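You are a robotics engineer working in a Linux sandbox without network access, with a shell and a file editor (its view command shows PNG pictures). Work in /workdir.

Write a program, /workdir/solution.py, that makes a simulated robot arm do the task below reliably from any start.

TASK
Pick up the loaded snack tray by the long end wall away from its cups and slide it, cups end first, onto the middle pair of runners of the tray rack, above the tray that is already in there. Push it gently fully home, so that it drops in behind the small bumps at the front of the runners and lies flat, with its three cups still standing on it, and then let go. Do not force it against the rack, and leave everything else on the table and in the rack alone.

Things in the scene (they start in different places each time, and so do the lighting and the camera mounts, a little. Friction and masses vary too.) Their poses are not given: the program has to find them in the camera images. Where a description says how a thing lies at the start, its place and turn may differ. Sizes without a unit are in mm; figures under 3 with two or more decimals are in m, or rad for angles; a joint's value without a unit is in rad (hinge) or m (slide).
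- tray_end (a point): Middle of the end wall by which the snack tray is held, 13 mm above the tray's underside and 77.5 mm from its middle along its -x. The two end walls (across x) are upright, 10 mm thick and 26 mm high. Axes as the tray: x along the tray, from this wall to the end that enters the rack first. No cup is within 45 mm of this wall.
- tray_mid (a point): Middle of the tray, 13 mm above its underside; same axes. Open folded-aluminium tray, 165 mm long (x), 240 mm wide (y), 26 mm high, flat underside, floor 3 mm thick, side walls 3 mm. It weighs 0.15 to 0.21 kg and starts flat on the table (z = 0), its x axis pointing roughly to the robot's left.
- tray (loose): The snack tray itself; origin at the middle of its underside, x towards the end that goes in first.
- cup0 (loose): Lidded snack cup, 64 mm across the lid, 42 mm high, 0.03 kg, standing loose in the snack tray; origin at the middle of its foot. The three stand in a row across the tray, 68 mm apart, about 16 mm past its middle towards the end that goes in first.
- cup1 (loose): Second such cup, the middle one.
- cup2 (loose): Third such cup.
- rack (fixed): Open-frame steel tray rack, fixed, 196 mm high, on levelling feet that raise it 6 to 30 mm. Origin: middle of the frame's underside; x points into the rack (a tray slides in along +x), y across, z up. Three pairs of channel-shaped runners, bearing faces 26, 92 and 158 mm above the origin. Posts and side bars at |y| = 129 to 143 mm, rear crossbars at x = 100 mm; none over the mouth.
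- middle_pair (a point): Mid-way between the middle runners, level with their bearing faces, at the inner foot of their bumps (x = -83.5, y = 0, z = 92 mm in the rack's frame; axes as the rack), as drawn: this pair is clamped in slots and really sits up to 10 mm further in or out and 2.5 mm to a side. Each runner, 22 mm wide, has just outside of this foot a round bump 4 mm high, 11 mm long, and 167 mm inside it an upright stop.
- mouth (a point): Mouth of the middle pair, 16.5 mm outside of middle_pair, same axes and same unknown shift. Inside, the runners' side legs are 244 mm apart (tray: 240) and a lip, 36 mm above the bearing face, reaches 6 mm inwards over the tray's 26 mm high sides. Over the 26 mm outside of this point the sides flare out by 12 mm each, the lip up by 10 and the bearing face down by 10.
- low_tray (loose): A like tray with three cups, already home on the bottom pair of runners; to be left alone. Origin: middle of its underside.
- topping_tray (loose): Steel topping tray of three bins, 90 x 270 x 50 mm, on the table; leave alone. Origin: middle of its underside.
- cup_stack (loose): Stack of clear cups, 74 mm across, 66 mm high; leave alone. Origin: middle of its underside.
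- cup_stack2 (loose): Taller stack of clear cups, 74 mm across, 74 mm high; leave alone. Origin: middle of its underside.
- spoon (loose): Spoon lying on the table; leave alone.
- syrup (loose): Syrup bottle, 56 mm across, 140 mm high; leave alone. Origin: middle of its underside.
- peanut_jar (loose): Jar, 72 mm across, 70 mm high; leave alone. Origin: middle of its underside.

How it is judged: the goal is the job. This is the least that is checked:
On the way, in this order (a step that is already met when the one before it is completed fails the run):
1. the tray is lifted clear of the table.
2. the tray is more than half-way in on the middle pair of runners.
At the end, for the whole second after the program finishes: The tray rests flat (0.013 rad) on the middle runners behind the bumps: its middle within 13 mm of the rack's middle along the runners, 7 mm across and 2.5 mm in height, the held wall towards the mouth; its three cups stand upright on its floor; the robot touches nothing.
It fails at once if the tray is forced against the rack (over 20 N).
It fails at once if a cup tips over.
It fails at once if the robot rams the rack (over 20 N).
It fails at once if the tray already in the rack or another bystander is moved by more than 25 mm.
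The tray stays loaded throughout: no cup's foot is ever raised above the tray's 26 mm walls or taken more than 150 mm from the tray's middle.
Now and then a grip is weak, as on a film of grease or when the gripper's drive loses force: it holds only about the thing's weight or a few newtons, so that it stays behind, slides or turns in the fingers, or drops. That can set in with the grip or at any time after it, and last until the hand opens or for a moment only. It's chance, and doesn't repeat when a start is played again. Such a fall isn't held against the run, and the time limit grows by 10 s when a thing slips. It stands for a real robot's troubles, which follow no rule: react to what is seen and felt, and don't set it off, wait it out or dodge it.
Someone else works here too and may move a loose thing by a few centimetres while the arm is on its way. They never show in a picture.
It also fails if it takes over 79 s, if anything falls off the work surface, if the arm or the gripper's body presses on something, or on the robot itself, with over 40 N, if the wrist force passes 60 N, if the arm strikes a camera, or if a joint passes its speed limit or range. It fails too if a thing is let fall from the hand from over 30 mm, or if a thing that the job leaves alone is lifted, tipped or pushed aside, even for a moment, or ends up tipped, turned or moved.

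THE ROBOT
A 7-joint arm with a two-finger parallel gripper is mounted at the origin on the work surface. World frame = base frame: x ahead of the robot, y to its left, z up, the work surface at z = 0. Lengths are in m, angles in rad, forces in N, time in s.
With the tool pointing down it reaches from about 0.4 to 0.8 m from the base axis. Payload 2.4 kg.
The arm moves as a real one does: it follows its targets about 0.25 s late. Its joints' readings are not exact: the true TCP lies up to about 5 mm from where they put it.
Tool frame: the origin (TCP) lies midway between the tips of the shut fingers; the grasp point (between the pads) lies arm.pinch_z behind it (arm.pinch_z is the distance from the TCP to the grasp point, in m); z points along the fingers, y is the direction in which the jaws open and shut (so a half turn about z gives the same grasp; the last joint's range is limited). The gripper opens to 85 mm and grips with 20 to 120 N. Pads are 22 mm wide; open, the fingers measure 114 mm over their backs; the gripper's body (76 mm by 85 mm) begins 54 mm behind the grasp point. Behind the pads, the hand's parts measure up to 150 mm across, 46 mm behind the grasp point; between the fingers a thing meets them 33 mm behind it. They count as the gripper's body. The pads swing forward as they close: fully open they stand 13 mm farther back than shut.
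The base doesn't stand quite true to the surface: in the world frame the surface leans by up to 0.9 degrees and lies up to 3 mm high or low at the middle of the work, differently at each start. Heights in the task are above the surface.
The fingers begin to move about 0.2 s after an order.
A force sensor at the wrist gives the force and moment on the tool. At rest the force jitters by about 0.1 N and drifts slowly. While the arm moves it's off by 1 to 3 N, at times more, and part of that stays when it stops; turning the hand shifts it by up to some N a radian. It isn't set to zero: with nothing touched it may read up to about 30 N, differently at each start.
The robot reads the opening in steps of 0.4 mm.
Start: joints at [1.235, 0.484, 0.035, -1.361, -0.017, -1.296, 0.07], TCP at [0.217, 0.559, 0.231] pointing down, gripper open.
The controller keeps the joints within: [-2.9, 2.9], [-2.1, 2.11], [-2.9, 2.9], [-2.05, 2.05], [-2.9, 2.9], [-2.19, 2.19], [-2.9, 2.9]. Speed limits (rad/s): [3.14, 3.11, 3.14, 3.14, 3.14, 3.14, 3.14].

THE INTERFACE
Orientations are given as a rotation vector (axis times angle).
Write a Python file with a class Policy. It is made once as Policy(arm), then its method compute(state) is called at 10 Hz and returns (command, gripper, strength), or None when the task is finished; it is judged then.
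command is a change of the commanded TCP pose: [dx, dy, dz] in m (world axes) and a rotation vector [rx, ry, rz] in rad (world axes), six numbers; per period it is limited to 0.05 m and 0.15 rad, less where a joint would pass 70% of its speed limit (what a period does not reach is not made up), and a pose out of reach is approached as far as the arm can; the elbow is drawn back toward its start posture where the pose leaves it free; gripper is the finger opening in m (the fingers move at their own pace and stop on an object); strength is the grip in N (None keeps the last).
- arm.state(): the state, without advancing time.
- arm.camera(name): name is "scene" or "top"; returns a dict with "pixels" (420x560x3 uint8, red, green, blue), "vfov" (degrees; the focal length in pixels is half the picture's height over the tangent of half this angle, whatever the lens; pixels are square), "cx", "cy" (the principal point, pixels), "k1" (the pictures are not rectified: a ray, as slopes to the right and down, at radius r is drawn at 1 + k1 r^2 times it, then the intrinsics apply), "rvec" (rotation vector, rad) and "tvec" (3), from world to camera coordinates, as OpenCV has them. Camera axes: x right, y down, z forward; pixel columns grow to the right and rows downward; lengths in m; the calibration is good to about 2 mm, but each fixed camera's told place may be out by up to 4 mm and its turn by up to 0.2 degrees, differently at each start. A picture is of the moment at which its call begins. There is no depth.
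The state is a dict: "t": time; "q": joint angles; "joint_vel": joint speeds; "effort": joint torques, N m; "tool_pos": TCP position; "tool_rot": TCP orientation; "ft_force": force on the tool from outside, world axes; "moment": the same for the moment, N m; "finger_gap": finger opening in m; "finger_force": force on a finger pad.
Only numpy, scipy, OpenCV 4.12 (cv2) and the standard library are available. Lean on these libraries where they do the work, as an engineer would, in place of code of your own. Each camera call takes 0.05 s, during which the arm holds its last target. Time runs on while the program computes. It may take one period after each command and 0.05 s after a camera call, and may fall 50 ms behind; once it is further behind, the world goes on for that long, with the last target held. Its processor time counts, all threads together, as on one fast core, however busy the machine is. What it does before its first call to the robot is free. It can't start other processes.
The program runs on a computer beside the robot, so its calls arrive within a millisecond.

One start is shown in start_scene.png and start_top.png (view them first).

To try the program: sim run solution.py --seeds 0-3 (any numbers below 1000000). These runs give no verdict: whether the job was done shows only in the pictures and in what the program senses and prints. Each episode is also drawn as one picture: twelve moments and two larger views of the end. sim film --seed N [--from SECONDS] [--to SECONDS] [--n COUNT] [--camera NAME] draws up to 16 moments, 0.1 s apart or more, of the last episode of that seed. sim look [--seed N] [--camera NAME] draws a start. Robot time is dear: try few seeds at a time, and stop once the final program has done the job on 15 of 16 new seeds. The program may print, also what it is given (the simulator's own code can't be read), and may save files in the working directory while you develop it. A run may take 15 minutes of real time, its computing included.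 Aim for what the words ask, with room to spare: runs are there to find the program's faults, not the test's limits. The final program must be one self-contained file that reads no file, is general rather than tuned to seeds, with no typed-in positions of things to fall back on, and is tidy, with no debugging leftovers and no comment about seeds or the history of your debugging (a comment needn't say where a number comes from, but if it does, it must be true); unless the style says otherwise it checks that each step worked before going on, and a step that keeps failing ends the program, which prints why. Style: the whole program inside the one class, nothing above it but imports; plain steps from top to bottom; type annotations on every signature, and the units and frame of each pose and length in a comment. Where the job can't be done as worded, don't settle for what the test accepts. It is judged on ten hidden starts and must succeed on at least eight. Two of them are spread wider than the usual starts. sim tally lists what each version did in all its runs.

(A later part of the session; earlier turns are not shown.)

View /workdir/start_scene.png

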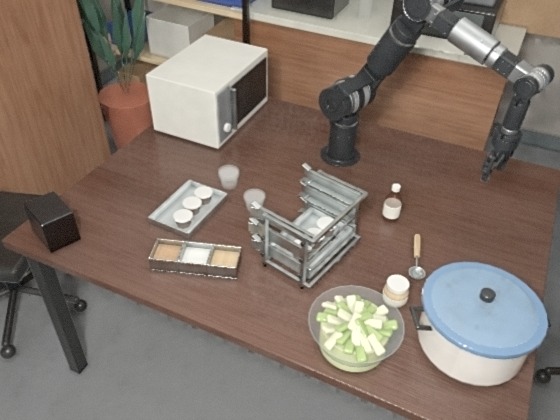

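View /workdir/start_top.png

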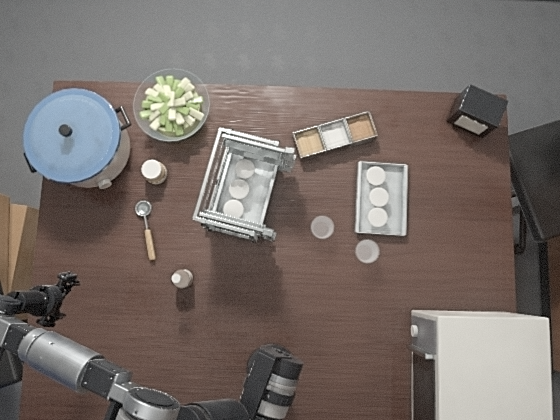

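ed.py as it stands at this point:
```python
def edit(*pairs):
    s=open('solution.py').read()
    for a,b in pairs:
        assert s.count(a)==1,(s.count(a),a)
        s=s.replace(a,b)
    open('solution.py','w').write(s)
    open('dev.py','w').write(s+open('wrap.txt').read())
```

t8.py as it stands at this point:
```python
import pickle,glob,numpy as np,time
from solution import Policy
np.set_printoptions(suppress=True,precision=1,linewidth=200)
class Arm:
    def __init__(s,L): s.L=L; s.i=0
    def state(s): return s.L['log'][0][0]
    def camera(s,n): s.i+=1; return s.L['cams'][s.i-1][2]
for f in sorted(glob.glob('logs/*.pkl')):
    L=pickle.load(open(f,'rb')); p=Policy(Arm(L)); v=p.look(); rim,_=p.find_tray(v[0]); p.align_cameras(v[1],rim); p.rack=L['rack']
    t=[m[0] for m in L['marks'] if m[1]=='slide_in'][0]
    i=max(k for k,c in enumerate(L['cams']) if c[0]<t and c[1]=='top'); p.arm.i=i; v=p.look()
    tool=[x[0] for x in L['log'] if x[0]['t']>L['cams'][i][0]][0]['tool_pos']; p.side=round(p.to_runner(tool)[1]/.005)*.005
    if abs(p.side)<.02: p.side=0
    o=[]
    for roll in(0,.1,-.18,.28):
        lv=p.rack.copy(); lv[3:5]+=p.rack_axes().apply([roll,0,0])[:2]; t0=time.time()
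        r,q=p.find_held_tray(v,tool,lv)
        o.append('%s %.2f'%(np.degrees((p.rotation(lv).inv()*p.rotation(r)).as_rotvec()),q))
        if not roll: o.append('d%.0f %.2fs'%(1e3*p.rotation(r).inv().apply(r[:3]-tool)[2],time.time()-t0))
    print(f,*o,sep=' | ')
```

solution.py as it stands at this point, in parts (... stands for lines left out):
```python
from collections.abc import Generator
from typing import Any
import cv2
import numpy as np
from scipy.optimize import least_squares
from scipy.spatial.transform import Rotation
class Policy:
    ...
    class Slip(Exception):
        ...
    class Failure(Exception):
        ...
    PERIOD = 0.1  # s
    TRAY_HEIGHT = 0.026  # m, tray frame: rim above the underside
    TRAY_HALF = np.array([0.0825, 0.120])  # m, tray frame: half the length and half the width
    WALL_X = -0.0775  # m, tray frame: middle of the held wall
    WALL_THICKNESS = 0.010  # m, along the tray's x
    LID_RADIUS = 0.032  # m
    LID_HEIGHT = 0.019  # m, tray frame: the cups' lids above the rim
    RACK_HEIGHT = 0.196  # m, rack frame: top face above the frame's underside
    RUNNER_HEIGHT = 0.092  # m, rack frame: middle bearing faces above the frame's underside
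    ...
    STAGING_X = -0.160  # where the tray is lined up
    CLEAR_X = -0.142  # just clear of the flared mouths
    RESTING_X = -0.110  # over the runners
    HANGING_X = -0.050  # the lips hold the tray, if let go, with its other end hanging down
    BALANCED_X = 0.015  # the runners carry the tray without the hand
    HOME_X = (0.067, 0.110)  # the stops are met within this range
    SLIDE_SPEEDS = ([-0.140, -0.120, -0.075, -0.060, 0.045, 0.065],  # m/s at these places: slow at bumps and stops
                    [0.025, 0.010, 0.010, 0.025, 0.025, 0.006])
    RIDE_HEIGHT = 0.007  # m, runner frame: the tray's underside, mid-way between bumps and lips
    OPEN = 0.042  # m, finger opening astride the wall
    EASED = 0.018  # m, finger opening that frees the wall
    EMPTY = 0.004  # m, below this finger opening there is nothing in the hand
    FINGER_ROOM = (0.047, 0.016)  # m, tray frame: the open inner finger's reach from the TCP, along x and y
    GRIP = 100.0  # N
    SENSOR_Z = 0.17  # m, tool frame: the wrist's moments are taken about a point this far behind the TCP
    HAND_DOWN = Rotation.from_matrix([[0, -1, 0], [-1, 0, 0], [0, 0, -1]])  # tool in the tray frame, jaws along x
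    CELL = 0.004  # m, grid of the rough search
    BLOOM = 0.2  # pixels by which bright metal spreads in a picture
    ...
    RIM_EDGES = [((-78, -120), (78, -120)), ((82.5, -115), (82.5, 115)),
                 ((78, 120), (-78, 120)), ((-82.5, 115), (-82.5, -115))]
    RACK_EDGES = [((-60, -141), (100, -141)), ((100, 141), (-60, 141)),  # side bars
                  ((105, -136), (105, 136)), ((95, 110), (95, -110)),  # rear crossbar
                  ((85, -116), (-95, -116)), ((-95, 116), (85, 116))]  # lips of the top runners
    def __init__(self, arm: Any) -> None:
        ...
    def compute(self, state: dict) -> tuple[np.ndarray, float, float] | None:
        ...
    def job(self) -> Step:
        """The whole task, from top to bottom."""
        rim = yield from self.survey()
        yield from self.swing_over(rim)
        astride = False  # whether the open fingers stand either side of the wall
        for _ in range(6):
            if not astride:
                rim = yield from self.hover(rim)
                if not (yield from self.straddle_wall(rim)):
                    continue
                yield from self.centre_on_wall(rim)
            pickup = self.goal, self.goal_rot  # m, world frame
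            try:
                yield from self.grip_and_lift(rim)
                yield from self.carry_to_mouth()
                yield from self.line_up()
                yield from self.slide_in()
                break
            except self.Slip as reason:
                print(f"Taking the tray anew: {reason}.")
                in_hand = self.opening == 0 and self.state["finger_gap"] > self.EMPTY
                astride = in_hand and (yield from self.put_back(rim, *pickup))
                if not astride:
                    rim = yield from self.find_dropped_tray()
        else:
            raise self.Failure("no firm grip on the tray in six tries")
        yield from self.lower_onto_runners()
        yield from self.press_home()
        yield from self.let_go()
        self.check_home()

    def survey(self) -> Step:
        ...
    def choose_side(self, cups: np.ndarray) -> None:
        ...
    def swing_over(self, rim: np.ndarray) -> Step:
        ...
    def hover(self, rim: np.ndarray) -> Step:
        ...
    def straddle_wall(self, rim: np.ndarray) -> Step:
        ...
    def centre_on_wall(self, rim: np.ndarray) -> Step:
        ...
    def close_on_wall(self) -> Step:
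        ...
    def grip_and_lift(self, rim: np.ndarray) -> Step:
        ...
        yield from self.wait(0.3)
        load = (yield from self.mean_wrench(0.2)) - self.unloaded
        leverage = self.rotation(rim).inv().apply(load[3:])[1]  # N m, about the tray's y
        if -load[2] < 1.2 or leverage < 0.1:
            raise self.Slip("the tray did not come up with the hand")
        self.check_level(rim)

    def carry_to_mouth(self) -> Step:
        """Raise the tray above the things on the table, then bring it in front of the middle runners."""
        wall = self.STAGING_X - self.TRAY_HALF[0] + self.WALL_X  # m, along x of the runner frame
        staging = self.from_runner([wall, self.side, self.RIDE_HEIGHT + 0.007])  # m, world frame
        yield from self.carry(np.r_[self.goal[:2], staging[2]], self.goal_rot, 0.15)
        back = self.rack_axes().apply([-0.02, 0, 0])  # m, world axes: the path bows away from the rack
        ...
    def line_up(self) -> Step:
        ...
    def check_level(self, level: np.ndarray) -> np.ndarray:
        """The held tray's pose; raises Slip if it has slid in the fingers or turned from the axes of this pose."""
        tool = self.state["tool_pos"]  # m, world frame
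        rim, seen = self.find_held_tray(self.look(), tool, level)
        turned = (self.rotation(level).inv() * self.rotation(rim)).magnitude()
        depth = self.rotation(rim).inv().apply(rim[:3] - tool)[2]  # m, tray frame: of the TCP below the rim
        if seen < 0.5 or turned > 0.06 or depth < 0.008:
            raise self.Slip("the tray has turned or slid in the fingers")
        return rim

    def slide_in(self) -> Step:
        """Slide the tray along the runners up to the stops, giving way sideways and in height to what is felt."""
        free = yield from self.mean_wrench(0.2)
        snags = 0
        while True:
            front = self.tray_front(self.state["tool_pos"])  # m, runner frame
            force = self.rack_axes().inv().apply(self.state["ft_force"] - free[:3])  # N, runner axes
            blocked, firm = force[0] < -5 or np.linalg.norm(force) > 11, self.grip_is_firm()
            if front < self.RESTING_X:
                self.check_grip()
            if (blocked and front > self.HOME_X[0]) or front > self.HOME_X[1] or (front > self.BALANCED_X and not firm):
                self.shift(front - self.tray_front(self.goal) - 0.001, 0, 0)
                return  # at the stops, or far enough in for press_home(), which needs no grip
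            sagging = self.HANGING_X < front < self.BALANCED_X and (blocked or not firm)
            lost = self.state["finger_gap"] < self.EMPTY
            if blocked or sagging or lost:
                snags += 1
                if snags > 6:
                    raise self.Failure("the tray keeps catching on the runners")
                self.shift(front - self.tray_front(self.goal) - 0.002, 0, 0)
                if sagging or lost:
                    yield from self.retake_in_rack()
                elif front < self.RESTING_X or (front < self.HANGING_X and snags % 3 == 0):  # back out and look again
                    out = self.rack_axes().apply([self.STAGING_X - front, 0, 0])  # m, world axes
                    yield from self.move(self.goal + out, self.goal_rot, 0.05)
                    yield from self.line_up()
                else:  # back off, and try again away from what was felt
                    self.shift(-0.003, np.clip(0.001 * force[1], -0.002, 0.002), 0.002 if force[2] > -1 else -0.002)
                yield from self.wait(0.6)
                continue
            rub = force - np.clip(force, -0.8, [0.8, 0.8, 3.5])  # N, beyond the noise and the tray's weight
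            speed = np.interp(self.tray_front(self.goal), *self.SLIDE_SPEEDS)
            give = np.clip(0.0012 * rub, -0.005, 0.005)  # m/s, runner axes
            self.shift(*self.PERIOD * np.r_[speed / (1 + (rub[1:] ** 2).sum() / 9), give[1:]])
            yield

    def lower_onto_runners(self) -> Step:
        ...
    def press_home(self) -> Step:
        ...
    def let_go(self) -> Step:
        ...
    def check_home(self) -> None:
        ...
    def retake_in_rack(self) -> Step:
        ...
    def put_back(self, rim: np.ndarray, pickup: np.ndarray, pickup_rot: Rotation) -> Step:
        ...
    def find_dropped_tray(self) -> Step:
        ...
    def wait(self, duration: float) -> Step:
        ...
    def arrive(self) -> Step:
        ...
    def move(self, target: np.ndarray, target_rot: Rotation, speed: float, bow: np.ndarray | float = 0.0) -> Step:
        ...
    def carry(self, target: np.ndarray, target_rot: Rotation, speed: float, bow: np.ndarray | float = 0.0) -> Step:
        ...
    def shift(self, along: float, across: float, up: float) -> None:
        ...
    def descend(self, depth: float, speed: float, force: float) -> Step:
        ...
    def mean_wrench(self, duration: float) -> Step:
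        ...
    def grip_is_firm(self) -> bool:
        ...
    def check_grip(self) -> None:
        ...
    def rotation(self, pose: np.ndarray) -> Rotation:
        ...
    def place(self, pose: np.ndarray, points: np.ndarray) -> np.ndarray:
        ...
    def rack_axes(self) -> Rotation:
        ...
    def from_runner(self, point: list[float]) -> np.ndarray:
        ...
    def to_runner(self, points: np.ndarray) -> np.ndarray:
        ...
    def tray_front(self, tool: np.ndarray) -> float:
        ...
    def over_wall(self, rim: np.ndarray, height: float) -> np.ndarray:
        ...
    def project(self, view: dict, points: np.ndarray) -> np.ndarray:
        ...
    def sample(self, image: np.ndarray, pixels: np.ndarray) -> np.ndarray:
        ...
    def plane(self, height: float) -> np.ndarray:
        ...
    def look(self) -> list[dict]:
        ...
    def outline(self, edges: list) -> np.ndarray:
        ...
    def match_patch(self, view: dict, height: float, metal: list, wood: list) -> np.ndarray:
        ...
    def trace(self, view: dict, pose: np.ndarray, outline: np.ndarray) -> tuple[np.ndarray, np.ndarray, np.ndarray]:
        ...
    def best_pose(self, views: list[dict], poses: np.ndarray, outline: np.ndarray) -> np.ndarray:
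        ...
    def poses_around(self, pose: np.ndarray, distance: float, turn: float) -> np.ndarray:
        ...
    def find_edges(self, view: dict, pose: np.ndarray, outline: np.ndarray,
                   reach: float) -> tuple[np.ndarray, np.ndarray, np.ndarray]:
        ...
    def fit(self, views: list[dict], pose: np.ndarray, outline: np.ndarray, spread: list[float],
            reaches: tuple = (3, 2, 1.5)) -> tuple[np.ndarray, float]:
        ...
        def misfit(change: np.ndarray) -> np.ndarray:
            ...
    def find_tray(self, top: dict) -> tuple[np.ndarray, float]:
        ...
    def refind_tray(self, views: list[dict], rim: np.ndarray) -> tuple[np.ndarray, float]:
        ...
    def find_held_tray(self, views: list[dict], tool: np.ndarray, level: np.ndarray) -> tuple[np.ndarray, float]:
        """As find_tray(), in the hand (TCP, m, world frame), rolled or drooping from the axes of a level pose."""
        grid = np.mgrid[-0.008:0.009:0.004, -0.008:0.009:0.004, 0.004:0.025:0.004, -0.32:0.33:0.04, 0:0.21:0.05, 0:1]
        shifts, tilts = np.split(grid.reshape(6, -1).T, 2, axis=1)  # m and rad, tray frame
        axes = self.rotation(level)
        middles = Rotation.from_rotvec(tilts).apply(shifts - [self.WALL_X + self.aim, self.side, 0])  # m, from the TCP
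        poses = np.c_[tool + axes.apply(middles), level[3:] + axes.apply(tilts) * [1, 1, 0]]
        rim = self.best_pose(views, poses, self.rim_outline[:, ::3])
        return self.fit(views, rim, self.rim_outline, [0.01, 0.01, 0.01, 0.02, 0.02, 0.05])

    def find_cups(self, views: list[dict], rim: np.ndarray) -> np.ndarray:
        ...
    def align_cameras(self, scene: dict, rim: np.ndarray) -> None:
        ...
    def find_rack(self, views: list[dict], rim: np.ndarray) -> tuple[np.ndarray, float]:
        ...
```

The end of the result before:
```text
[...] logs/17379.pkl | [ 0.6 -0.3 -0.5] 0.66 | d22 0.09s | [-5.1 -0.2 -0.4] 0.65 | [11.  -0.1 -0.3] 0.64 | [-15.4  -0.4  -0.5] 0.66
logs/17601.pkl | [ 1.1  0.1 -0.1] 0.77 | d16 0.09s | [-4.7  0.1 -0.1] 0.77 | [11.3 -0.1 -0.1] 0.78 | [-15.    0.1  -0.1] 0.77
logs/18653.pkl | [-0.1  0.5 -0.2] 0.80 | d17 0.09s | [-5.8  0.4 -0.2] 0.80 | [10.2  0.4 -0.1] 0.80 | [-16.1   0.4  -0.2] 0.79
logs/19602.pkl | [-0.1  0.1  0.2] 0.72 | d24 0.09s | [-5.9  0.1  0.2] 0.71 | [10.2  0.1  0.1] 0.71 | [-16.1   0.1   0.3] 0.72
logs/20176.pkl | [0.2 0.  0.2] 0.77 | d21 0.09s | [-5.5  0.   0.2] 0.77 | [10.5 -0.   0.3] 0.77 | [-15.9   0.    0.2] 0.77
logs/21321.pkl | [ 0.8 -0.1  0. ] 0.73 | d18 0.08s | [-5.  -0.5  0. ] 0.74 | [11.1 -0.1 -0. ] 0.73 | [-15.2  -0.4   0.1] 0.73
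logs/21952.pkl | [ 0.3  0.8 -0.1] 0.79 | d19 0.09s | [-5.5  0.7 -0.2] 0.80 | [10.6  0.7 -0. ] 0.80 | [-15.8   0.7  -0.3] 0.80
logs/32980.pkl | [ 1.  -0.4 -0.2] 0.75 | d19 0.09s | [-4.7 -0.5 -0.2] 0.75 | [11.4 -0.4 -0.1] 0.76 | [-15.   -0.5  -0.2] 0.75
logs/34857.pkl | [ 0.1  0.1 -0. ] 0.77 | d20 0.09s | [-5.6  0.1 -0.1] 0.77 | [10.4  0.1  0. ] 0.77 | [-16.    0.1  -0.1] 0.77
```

```bash
cd /workdir; python3 - <<'E'
from ed import edit
edit(('''        rim = self.best_pose(views, poses, self.rim_outline[:, ::3])
        return self.fit(views, rim, self.rim_outline, [0.01, 0.01, 0.01, 0.02, 0.02, 0.05])
''','''        flat = np.linalg.norm(tilts, axis=1) < 0.01
        fits = [self.fit(views, self.best_pose(views, group, self.rim_outline[:, ::3]), self.rim_outline,
                         [0.01, 0.01, 0.01, 0.02, 0.02, 0.05]) for group in (poses[flat], poses[~flat])]
        return fits[1] if fits[1][1] > fits[0][1] + 0.02 else fits[0]  # turned only if that explains more of the rim
'''))
E
python3 t8.py
cat > inj.txt <<'E'

_B2=Policy
class Policy(_B2):
    t0=None
    def compute(s,st):
        on=s.t0 is not None and st['t']-s.t0<1.3
        if on: st=dict(st,finger_gap=s.held_gap,finger_force=99.)
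        r=super().compute(st)
        if r is None or s.cur is None: return r
        if s.t0 is None and s.cur=='carry_to_mouth' and st['t']-s.L['marks'][-1][0]>.9: s.t0=st['t']; print('inject',st['t'])
        if s.t0 is not None and st['t']-s.t0<.45: return r[0],0.0104,20.
        return r
E
cat dev.py inj.txt > devi.py; sim run devi.py --seeds 2001 | grep -v printed
```

```text
logs/05122.pkl | [-0.6 -0.6 -0.3] 0.73 | d19 0.15s | [-6.4 -0.7 -0.3] 0.73 | [ 9.7 -0.6 -0.3] 0.74 | [-16.6  -0.7  -0.2] 0.73
logs/05724.pkl | [-0.6 -0.2 -0. ] 0.74 | d23 0.10s | [-5.4  0.6 -0.2] 0.73 | [ 9.6 -0.2 -0. ] 0.74 | [-16.7  -0.2  -0.1] 0.74
logs/09740.pkl | [ 0.3  0.6 -0.1] 0.79 | d19 0.10s | [-5.1  0.7 -0.2] 0.79 | [10.7  0.9  0. ] 0.80 | [-15.7   0.9  -0.4] 0.79
logs/14078.pkl | [ 0.1 -0.1  0.2] 0.75 | d23 0.10s | [ 0.6 -0.2  0. ] 0.65 | [16.8 -0.2 -0.1] 0.64 | [-9.6 -0.2  0. ] 0.64
logs/16418.pkl | [ 1.2  0.2 -0.1] 0.79 | d19 0.12s | [-4.3  0.2 -0.1] 0.79 | [11.6  0.4 -0. ] 0.79 | [-14.7   0.4  -0.1] 0.79
logs/17065.pkl | [ 0.5 -0.1 -0.1] 0.69 | d19 0.11s | [-5.2 -0.1 -0.1] 0.68 | [10.9 -0.1 -0.1] 0.68 | [-15.5  -0.   -0.1] 0.68
logs/17379.pkl | [ 0.6 -0.3 -0.5] 0.66 | d22 0.11s | [-5.1 -0.2 -0.4] 0.65 | [11.  -0.1 -0.3] 0.64 | [-15.4  -0.4  -0.5] 0.66
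logs/17601.pkl | [ 0.9 -0.2 -0.1] 0.78 | d16 0.11s | [-4.6 -0.1 -0.1] 0.78 | [11.3 -0.1 -0.1] 0.78 | [-15.    0.1  -0.1] 0.77
logs/18653.pkl | [-0.2  0.4 -0.2] 0.79 | d17 0.11s | [-5.7  0.5 -0.2] 0.79 | [10.2  0.4 -0.1] 0.80 | [-16.1   0.4  -0.2] 0.79
logs/19602.pkl | [-0.2  0.1  0.2] 0.71 | d24 0.11s | [-5.9  0.1  0.2] 0.71 | [10.2  0.1  0.1] 0.71 | [-16.1   0.1   0.3] 0.72
logs/20176.pkl | [0.2 0.  0.2] 0.77 | d21 0.11s | [-5.5  0.   0.2] 0.77 | [10.5 -0.   0.3] 0.77 | [-15.9   0.    0.2] 0.77
logs/21321.pkl | [ 0.7 -0.5  0. ] 0.74 | d17 0.10s | [-5.  -0.5  0. ] 0.74 | [11.1 -0.1 -0. ] 0.73 | [-15.2  -0.4   0.1] 0.73
logs/21952.pkl | [ 0.1  0.5 -0.1] 0.79 | d19 0.11s | [-5.3  0.6 -0.2] 0.79 | [10.6  0.7 -0. ] 0.80 | [-15.8   0.7  -0.3] 0.80
logs/32980.pkl | [ 1.  -0.4 -0.2] 0.75 | d19 0.10s | [-4.5 -0.4 -0.2] 0.75 | [11.4 -0.4 -0.1] 0.76 | [-15.   -0.5  -0.2] 0.75
logs/34857.pkl | [ 0.1  0.1 -0. ] 0.77 | d20 0.11s | [-5.6  0.1 -0.1] 0.77 | [10.4  0.1  0. ] 0.77 | [-16.    0.1  -0.1] 0.77
seed 2001: ran (48.36 s, 0.56 s of it while the program computed)
  peaks (forces smoothed over 0.04 s; joint_speed as a share of its limit): {'wrist_N': 9.41, 'joint_speed': 0.23}
    tag 34857
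       fit t6.4 [-390.4 -101.8 -107.2] [-0.02 -0.72 12.19] 0.82 tcp-> [ 67.9  55.7 -34.1]
    12.3 straddle_wall tcp [-457.  -157.4 -102.5] front -374.5 F [-0.4 -0.2 -0.6] [1.5 3.3 9.3]
    14.7 centre_on_wall tcp [-460.8 -158.1 -101.8] front -378.3 F [-1.1 -0.2 -0.5] [0.1 0.4 0.3]
       fit t17.0 [-389.4 -101.2  -89.1] [-0.24 -0.83 12.49] 0.82 tcp-> [71.5 56.9 20.9]
       fit t17.0 [-389.4 -101.3  -89.2] [-0.15 -0.81 12.47] 0.82 tcp-> [71.6 56.8 20.9]
    inject 17.9417
       fit t20.9 [-239.5    2.1    7.5] [ 0.11  0.51 -0.09] 0.75 tcp-> [80.5 42.2 19.3]
       fit t20.9 [-239.5    2.1    7.5] [ 0.14  0.67 -0.08] 0.75 tcp-> [80.5 42.2 19.2]
    38.7 slide_in tcp [-79.4 -42.3  13.4] front 83.4 F [-6.6 -0.7 -0.4] [0.5 1.1 1.1]
    41.1 lower_onto_runners tcp [-79.5 -42.7   6.3] front 83.2 F [ 0.  -1.6 -0.7] [4.5 0.  4.2]
    43.9 press_home tcp [-75.7 -42.6   7.7] front 87.1 F [-2.9 -1.2 -4.4] [3.4 0.4 0. ]
       fit t47.0 [-0.3  0.   0. ] [-0.    0.    0.64] 0.98 tcp-> [ 299.6   42.4 -101.6]
    The tray is home.
seed 2001 drawn, picture: /workdir/pics/film_53_2001.png
1 run
```

```bash
cd /workdir; cat > inj.txt <<'E'

_B2=Policy
class Policy(_B2):
    n=0; phase=0
    def compute(s,st):
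        ax=s.rack_axes().apply([1,0,0])*-.017
        if s.n: st=dict(st,tool_rot=(Rotation.from_rotvec(-ax*s.n)*Rotation.from_rotvec(st['tool_rot'])).as_rotvec())
        r=super().compute(st)
        if r is None or s.cur is None: return r
        if s.phase==0 and s.cur=='carry_to_mouth' and st['t']-s.L['marks'][-1][0]>.8: s.phase=1; print('inject',st['t'])
        if s.phase==1:
            s.n+=1; r[0][3:]+=ax
            if s.n==10: s.phase=2
        elif s.phase==2 and st['finger_gap']>.02:
            r[0][3:]-=ax*5; s.n-=5
            if s.n==0: s.phase=3
        return r
E
cat dev.py inj.txt > devi.py; sim run devi.py --seeds 2001 | grep -v printed; sim tally | tail -2
```

```text
seed 2001: ran (63.83 s, 0.92 s of it while the program computed)
  peaks (forces smoothed over 0.04 s; joint_speed as a share of its limit): {'wrist_N': 12.74, 'joint_speed': 0.3}
    tag 34857
       fit t6.4 [-390.3 -101.9 -107.1] [-0.02 -0.72 12.14] 0.8 tcp-> [ 68.   55.6 -34.1]
    12.3 straddle_wall tcp [-457.  -157.4 -102.5] front -374.5 F [-0.2 -0.3 -0.7] [1.7 3.1 9.6]
    14.7 centre_on_wall tcp [-460.8 -158.  -101.8] front -378.3 F [-0.8 -0.5 -0.4] [0.1 0.2 0.3]
       fit t17.0 [-389.3 -101.4  -89.1] [-0.15 -0.88 12.39] 0.8 tcp-> [71.7 56.7 21. ]
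       fit t17.0 [-389.3 -101.4  -89.2] [-0.08 -0.86 12.37] 0.8 tcp-> [71.6 56.6 20.9]
    inject 17.8667
       fit t21.8 [-238.8    0.2   -9.4] [-3.24 -0.31 -0.02] 0.68 tcp-> [80.9 39.8  2.8]
       fit t21.8 [-239.3    4.7    0.4] [-9.26 -0.05 -0.19] 0.7 tcp-> [80.5 44.3 12.6]
    Taking the tray anew: the tray has turned or slid in the fingers.
       fit t29.4 [-388.1 -100.9 -107.1] [-0.02 -0.72 12.28] 0.8 tcp-> [72.9 57.2 18.5]
    29.4 put_back tcp [-461.  -158.   -99.7] front -378.5 F [-0.4 -2.6 -1.1] [ 1.4  1.2 11.9]
       fit t31.9 [-389.6 -102.1  -87.4] [ 0.07 -2.   11.88] 0.8 tcp-> [71.4 55.8 22.9]
       fit t31.9 [-389.6 -102.1  -87.5] [ 0.07 -1.81 11.89] 0.81 tcp-> [71.4 55.8 22.8]
       fit t36.5 [-239.2    2.3    7.6] [0.27 0.73 0.09] 0.74 tcp-> [80.4 42.2 19.4]
       fit t36.5 [-239.2    2.3    7.6] [0.28 0.9  0.1 ] 0.74 tcp-> [80.5 42.2 19.4]
    54.2 slide_in tcp [-79.2 -42.2  12.8] front 83.5 F [-5.8 -1.3 -0.6] [0.7 1.  0.5]
    56.5 lower_onto_runners tcp [-79.5 -42.4   6.1] front 83.3 F [ 0.  -1.8 -0.6] [5.6 0.  4.3]
    59.3 press_home tcp [-75.6 -42.4   7.2] front 87.1 F [-4.9 -2.3 -5. ] [1.8 0.  0. ]
       fit t62.4 [-0.4  0.   0. ] [ 0.   -0.    0.64] 1.0 tcp-> [ 299.6   42.  -100.8]
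    The tray is home.
seed 2001 drawn, picture: /workdir/pics/film_54_2001.png
1 run
version 13, devi.py: 1 runs, on seeds 2001; peak wrist force 13 N, highest fall 8 mm, largest shift of a thing to be left alone 0 mm
The program as it stands hasn't run.
```

```bash
cd /workdir; python3 - <<'E'
from ed import edit
s=open('solution.py').read()
def between(a,b): return s[s.index(a):s.index(b)]
edit((between('                elif front < self.RESTING_X or','                else:  # back off'),
'''                elif front < self.RESTING_X or (front < self.HANGING_X and snags > 3):
                    raise self.Slip("the tray does not enter the mouth")
'''),('depth < 0.008','depth < 0.010'))
E
awk 'length>120' solution.py; sim run solution.py --seeds 3000-3007 | grep -v -E "printed|drawn"
```

```text
seed 3000: ran (53.93 s, 0.63 s of it while the program computed)
  peaks (forces smoothed over 0.04 s; joint_speed as a share of its limit): {'wrist_N': 15.91, 'joint_speed': 0.28}
    Taking the tray anew: the grip gave way.
    Taking the tray anew: the grip gave way.
    The tray is home.
seed 3001: ran (51.81 s, 0.51 s of it while the program computed)
  peaks (forces smoothed over 0.04 s; joint_speed as a share of its limit): {'wrist_N': 7.56, 'joint_speed': 0.29}
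    The tray is home.
seed 3002: ran (48.73 s, 0.53 s of it while the program computed)
  peaks (forces smoothed over 0.04 s; joint_speed as a share of its limit): {'wrist_N': 7.52, 'joint_speed': 0.25}
    The tray is home.
seed 3003: ran (47.51 s, 0.51 s of it while the program computed)
  peaks (forces smoothed over 0.04 s; joint_speed as a share of its limit): {'wrist_N': 12.78, 'joint_speed': 0.29}
    The tray is home.
seed 3004: ran (49.94 s, 0.54 s of it while the program computed)
  peaks (forces smoothed over 0.04 s; joint_speed as a share of its limit): {'wrist_N': 7.41, 'joint_speed': 0.25}
    The tray is home.
seed 3005: ran (50.02 s, 0.52 s of it while the program computed)
  peaks (forces smoothed over 0.04 s; joint_speed as a share of its limit): {'wrist_N': 10.83, 'joint_speed': 0.24}
    The tray is home.
seed 3006: ran (62.03 s, 0.82 s of it while the program computed)
  peaks (forces smoothed over 0.04 s; joint_speed as a share of its limit): {'wrist_N': 15.11, 'joint_speed': 0.28}
    Taking the tray anew: the tray has turned or slid in the fingers.
    The tray is home.
seed 3007: ran (49.72 s, 0.52 s of it while the program computed)
  peaks (forces smoothed over 0.04 s; joint_speed as a share of its limit): {'wrist_N': 10.46, 'joint_speed': 0.27}
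    The tray is home.
8 run
```

```bash
cd /workdir; sim film --seed 3006 --from 14 --to 34 --n 16; sim run solution.py --seeds 3008-3015 | grep -v -E "printed|drawn"; sim tally | tail -2; python3 -c "
import cv2,numpy as np,glob
I=[]
for s in range(3000,3016):
    im=cv2.imread(glob.glob(f'pics/film_*_{s}.png')[-1]); t=np.hstack([im[790:970,150:350],im[835:1015,840:1050]]); cv2.putText(t,str(s),(3,14),0,.5,(0,255,255)); I.append(t)
cv2.imwrite('m.png',cv2.resize(np.vstack([np.hstack(I[i:i+4]) for i in range(0,16,4)]),None,fx=1.2,fy=1.2,interpolation=cv2.INTER_CUBIC))
"; cp $(ls -t pics/part_*_3006.png | head -1) z.png
```

View /workdir/m.png

View /workdir/z.png

```text
picture: /workdir/pics/part_3_3006.png
seed 3008: ran (49.62 s, 0.52 s of it while the program computed)
  peaks (forces smoothed over 0.04 s; joint_speed as a share of its limit): {'wrist_N': 10.05, 'joint_speed': 0.31}
    The tray is home.
seed 3009: ran (47.63 s, 0.53 s of it while the program computed)
  peaks (forces smoothed over 0.04 s; joint_speed as a share of its limit): {'wrist_N': 10.33, 'joint_speed': 0.26}
    The tray is home.
seed 3010: ran (49.5 s, 0.5 s of it while the program computed)
  peaks (forces smoothed over 0.04 s; joint_speed as a share of its limit): {'wrist_N': 12.56, 'joint_speed': 0.23}
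    The tray is home.
seed 3011: ran (48.38 s, 0.48 s of it while the program computed)
  peaks (forces smoothed over 0.04 s; joint_speed as a share of its limit): {'wrist_N': 10.59, 'joint_speed': 0.24}
    The tray is home.
seed 3012: ran (45.82 s, 0.52 s of it while the program computed)
  peaks (forces smoothed over 0.04 s; joint_speed as a share of its limit): {'wrist_N': 13.02, 'joint_speed': 0.24}
    The tray is home.
seed 3013: ran (50.02 s, 0.52 s of it while the program computed)
  peaks (forces smoothed over 0.04 s; joint_speed as a share of its limit): {'wrist_N': 10.22, 'joint_speed': 0.26}
    The tray is home.
seed 3014: ran (50.22 s, 0.52 s of it while the program computed)
  peaks (forces smoothed over 0.04 s; joint_speed as a share of its limit): {'wrist_N': 9.92, 'joint_speed': 0.27}
    The tray is home.
seed 3015: ran (54.83 s, 0.73 s of it while the program computed)
  peaks (forces smoothed over 0.04 s; joint_speed as a share of its limit): {'wrist_N': 20.67, 'joint_speed': 0.24}
    Taking the tray anew: the grip gave way.
    The tray is home.
8 run
version 13, devi.py: 1 runs, on seeds 2001; peak wrist force 13 N, highest fall 8 mm, largest shift of a thing to be left alone 0 mm
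version 14, solution.py as it stands: 16 runs, on seeds 3000-3015; peak wrist force 21 N, highest fall 5 mm, largest shift of a thing to be left alone 0 mm
```

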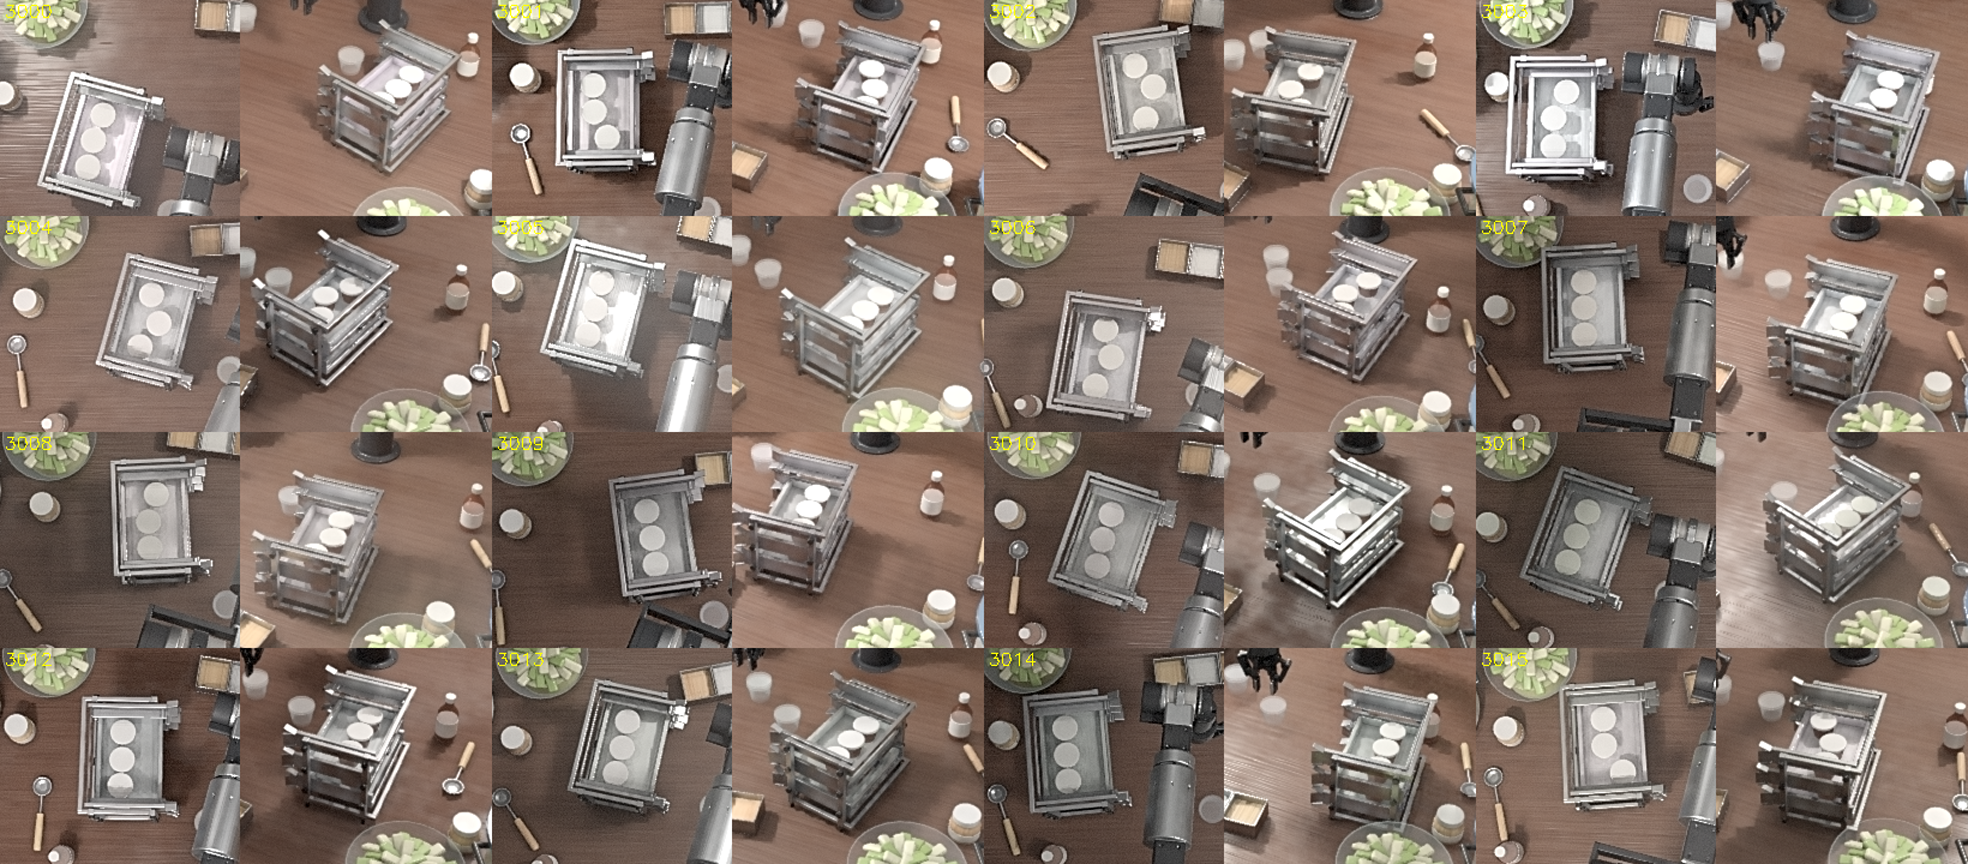

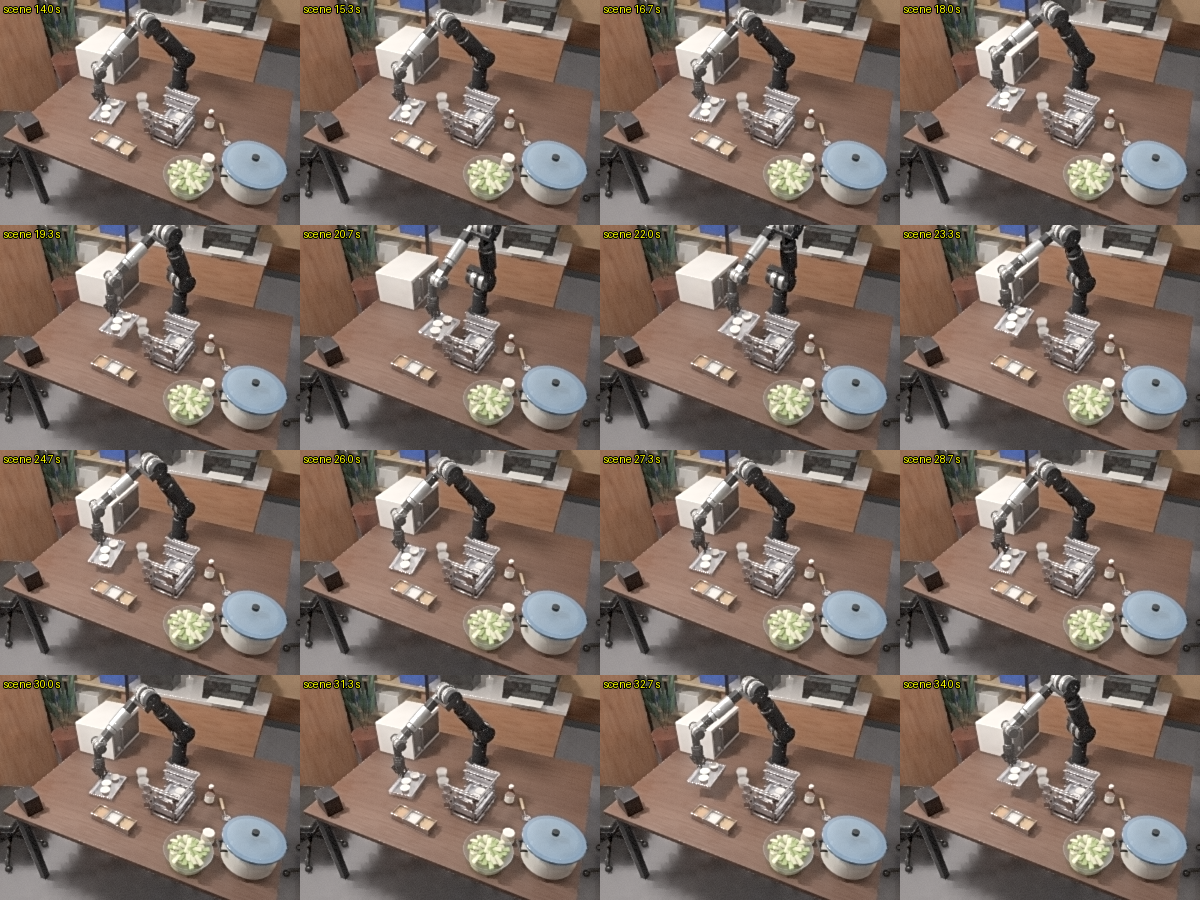

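```bash
cd /workdir; f=$(sim film --seed 3015 --from 14 --to 29 --n 16 | awk '{print $2}'); cp $f z.png; python3 - <<'E'
import ast
src=open('solution.py').read(); t=ast.parse(src)
print([type(n).__name__ for n in t.body], len(src.splitlines()))
print([f.name for f in ast.walk(t) if isinstance(f,ast.FunctionDef) and (f.returns is None or any(a.annotation is None and a.arg!='self' for a in f.args.args))])
E
grep -n -i -E "seed|debug|pickle|open\(|lambda" solution.py
```

View /workdir/z.png

```text
['ImportFrom', 'ImportFrom', 'Import', 'Import', 'ImportFrom', 'ImportFrom', 'ClassDef'] 696
[]
```

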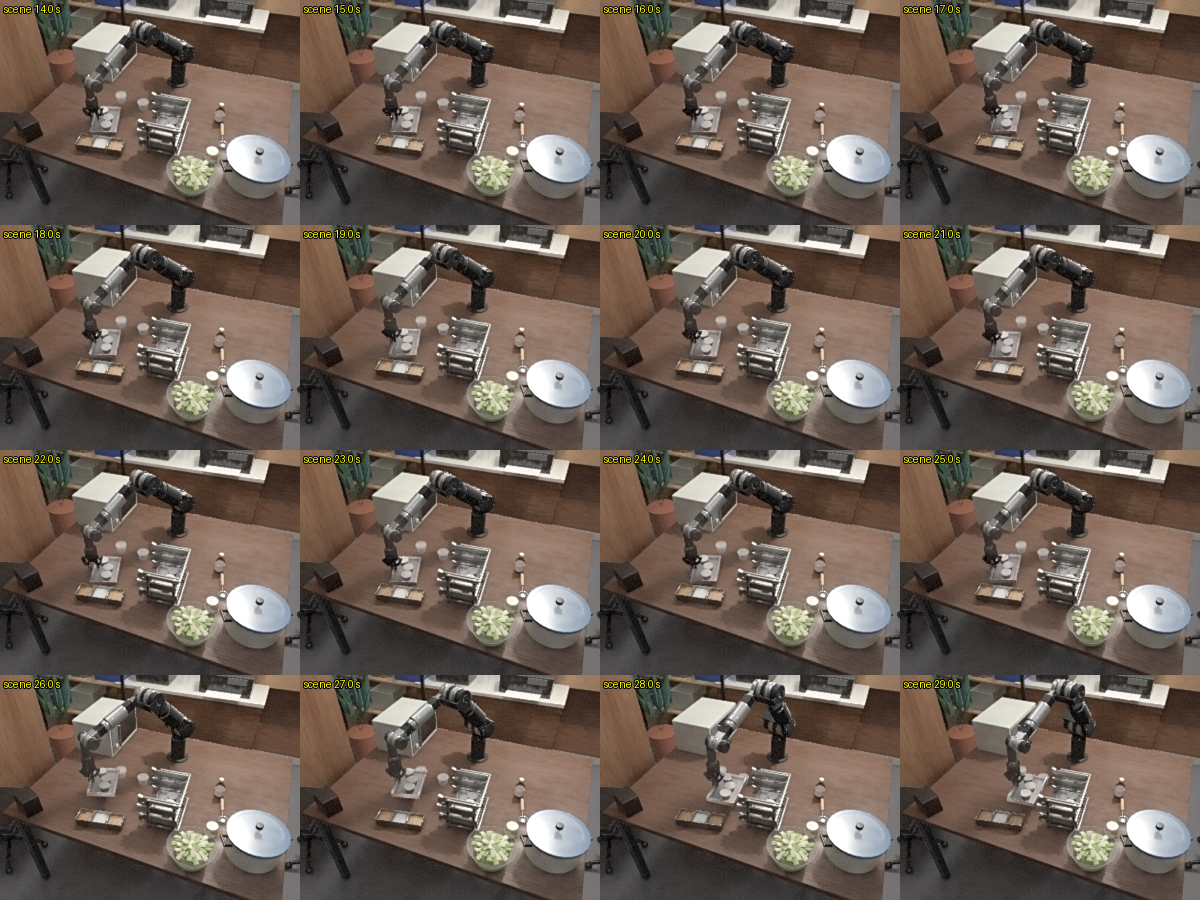

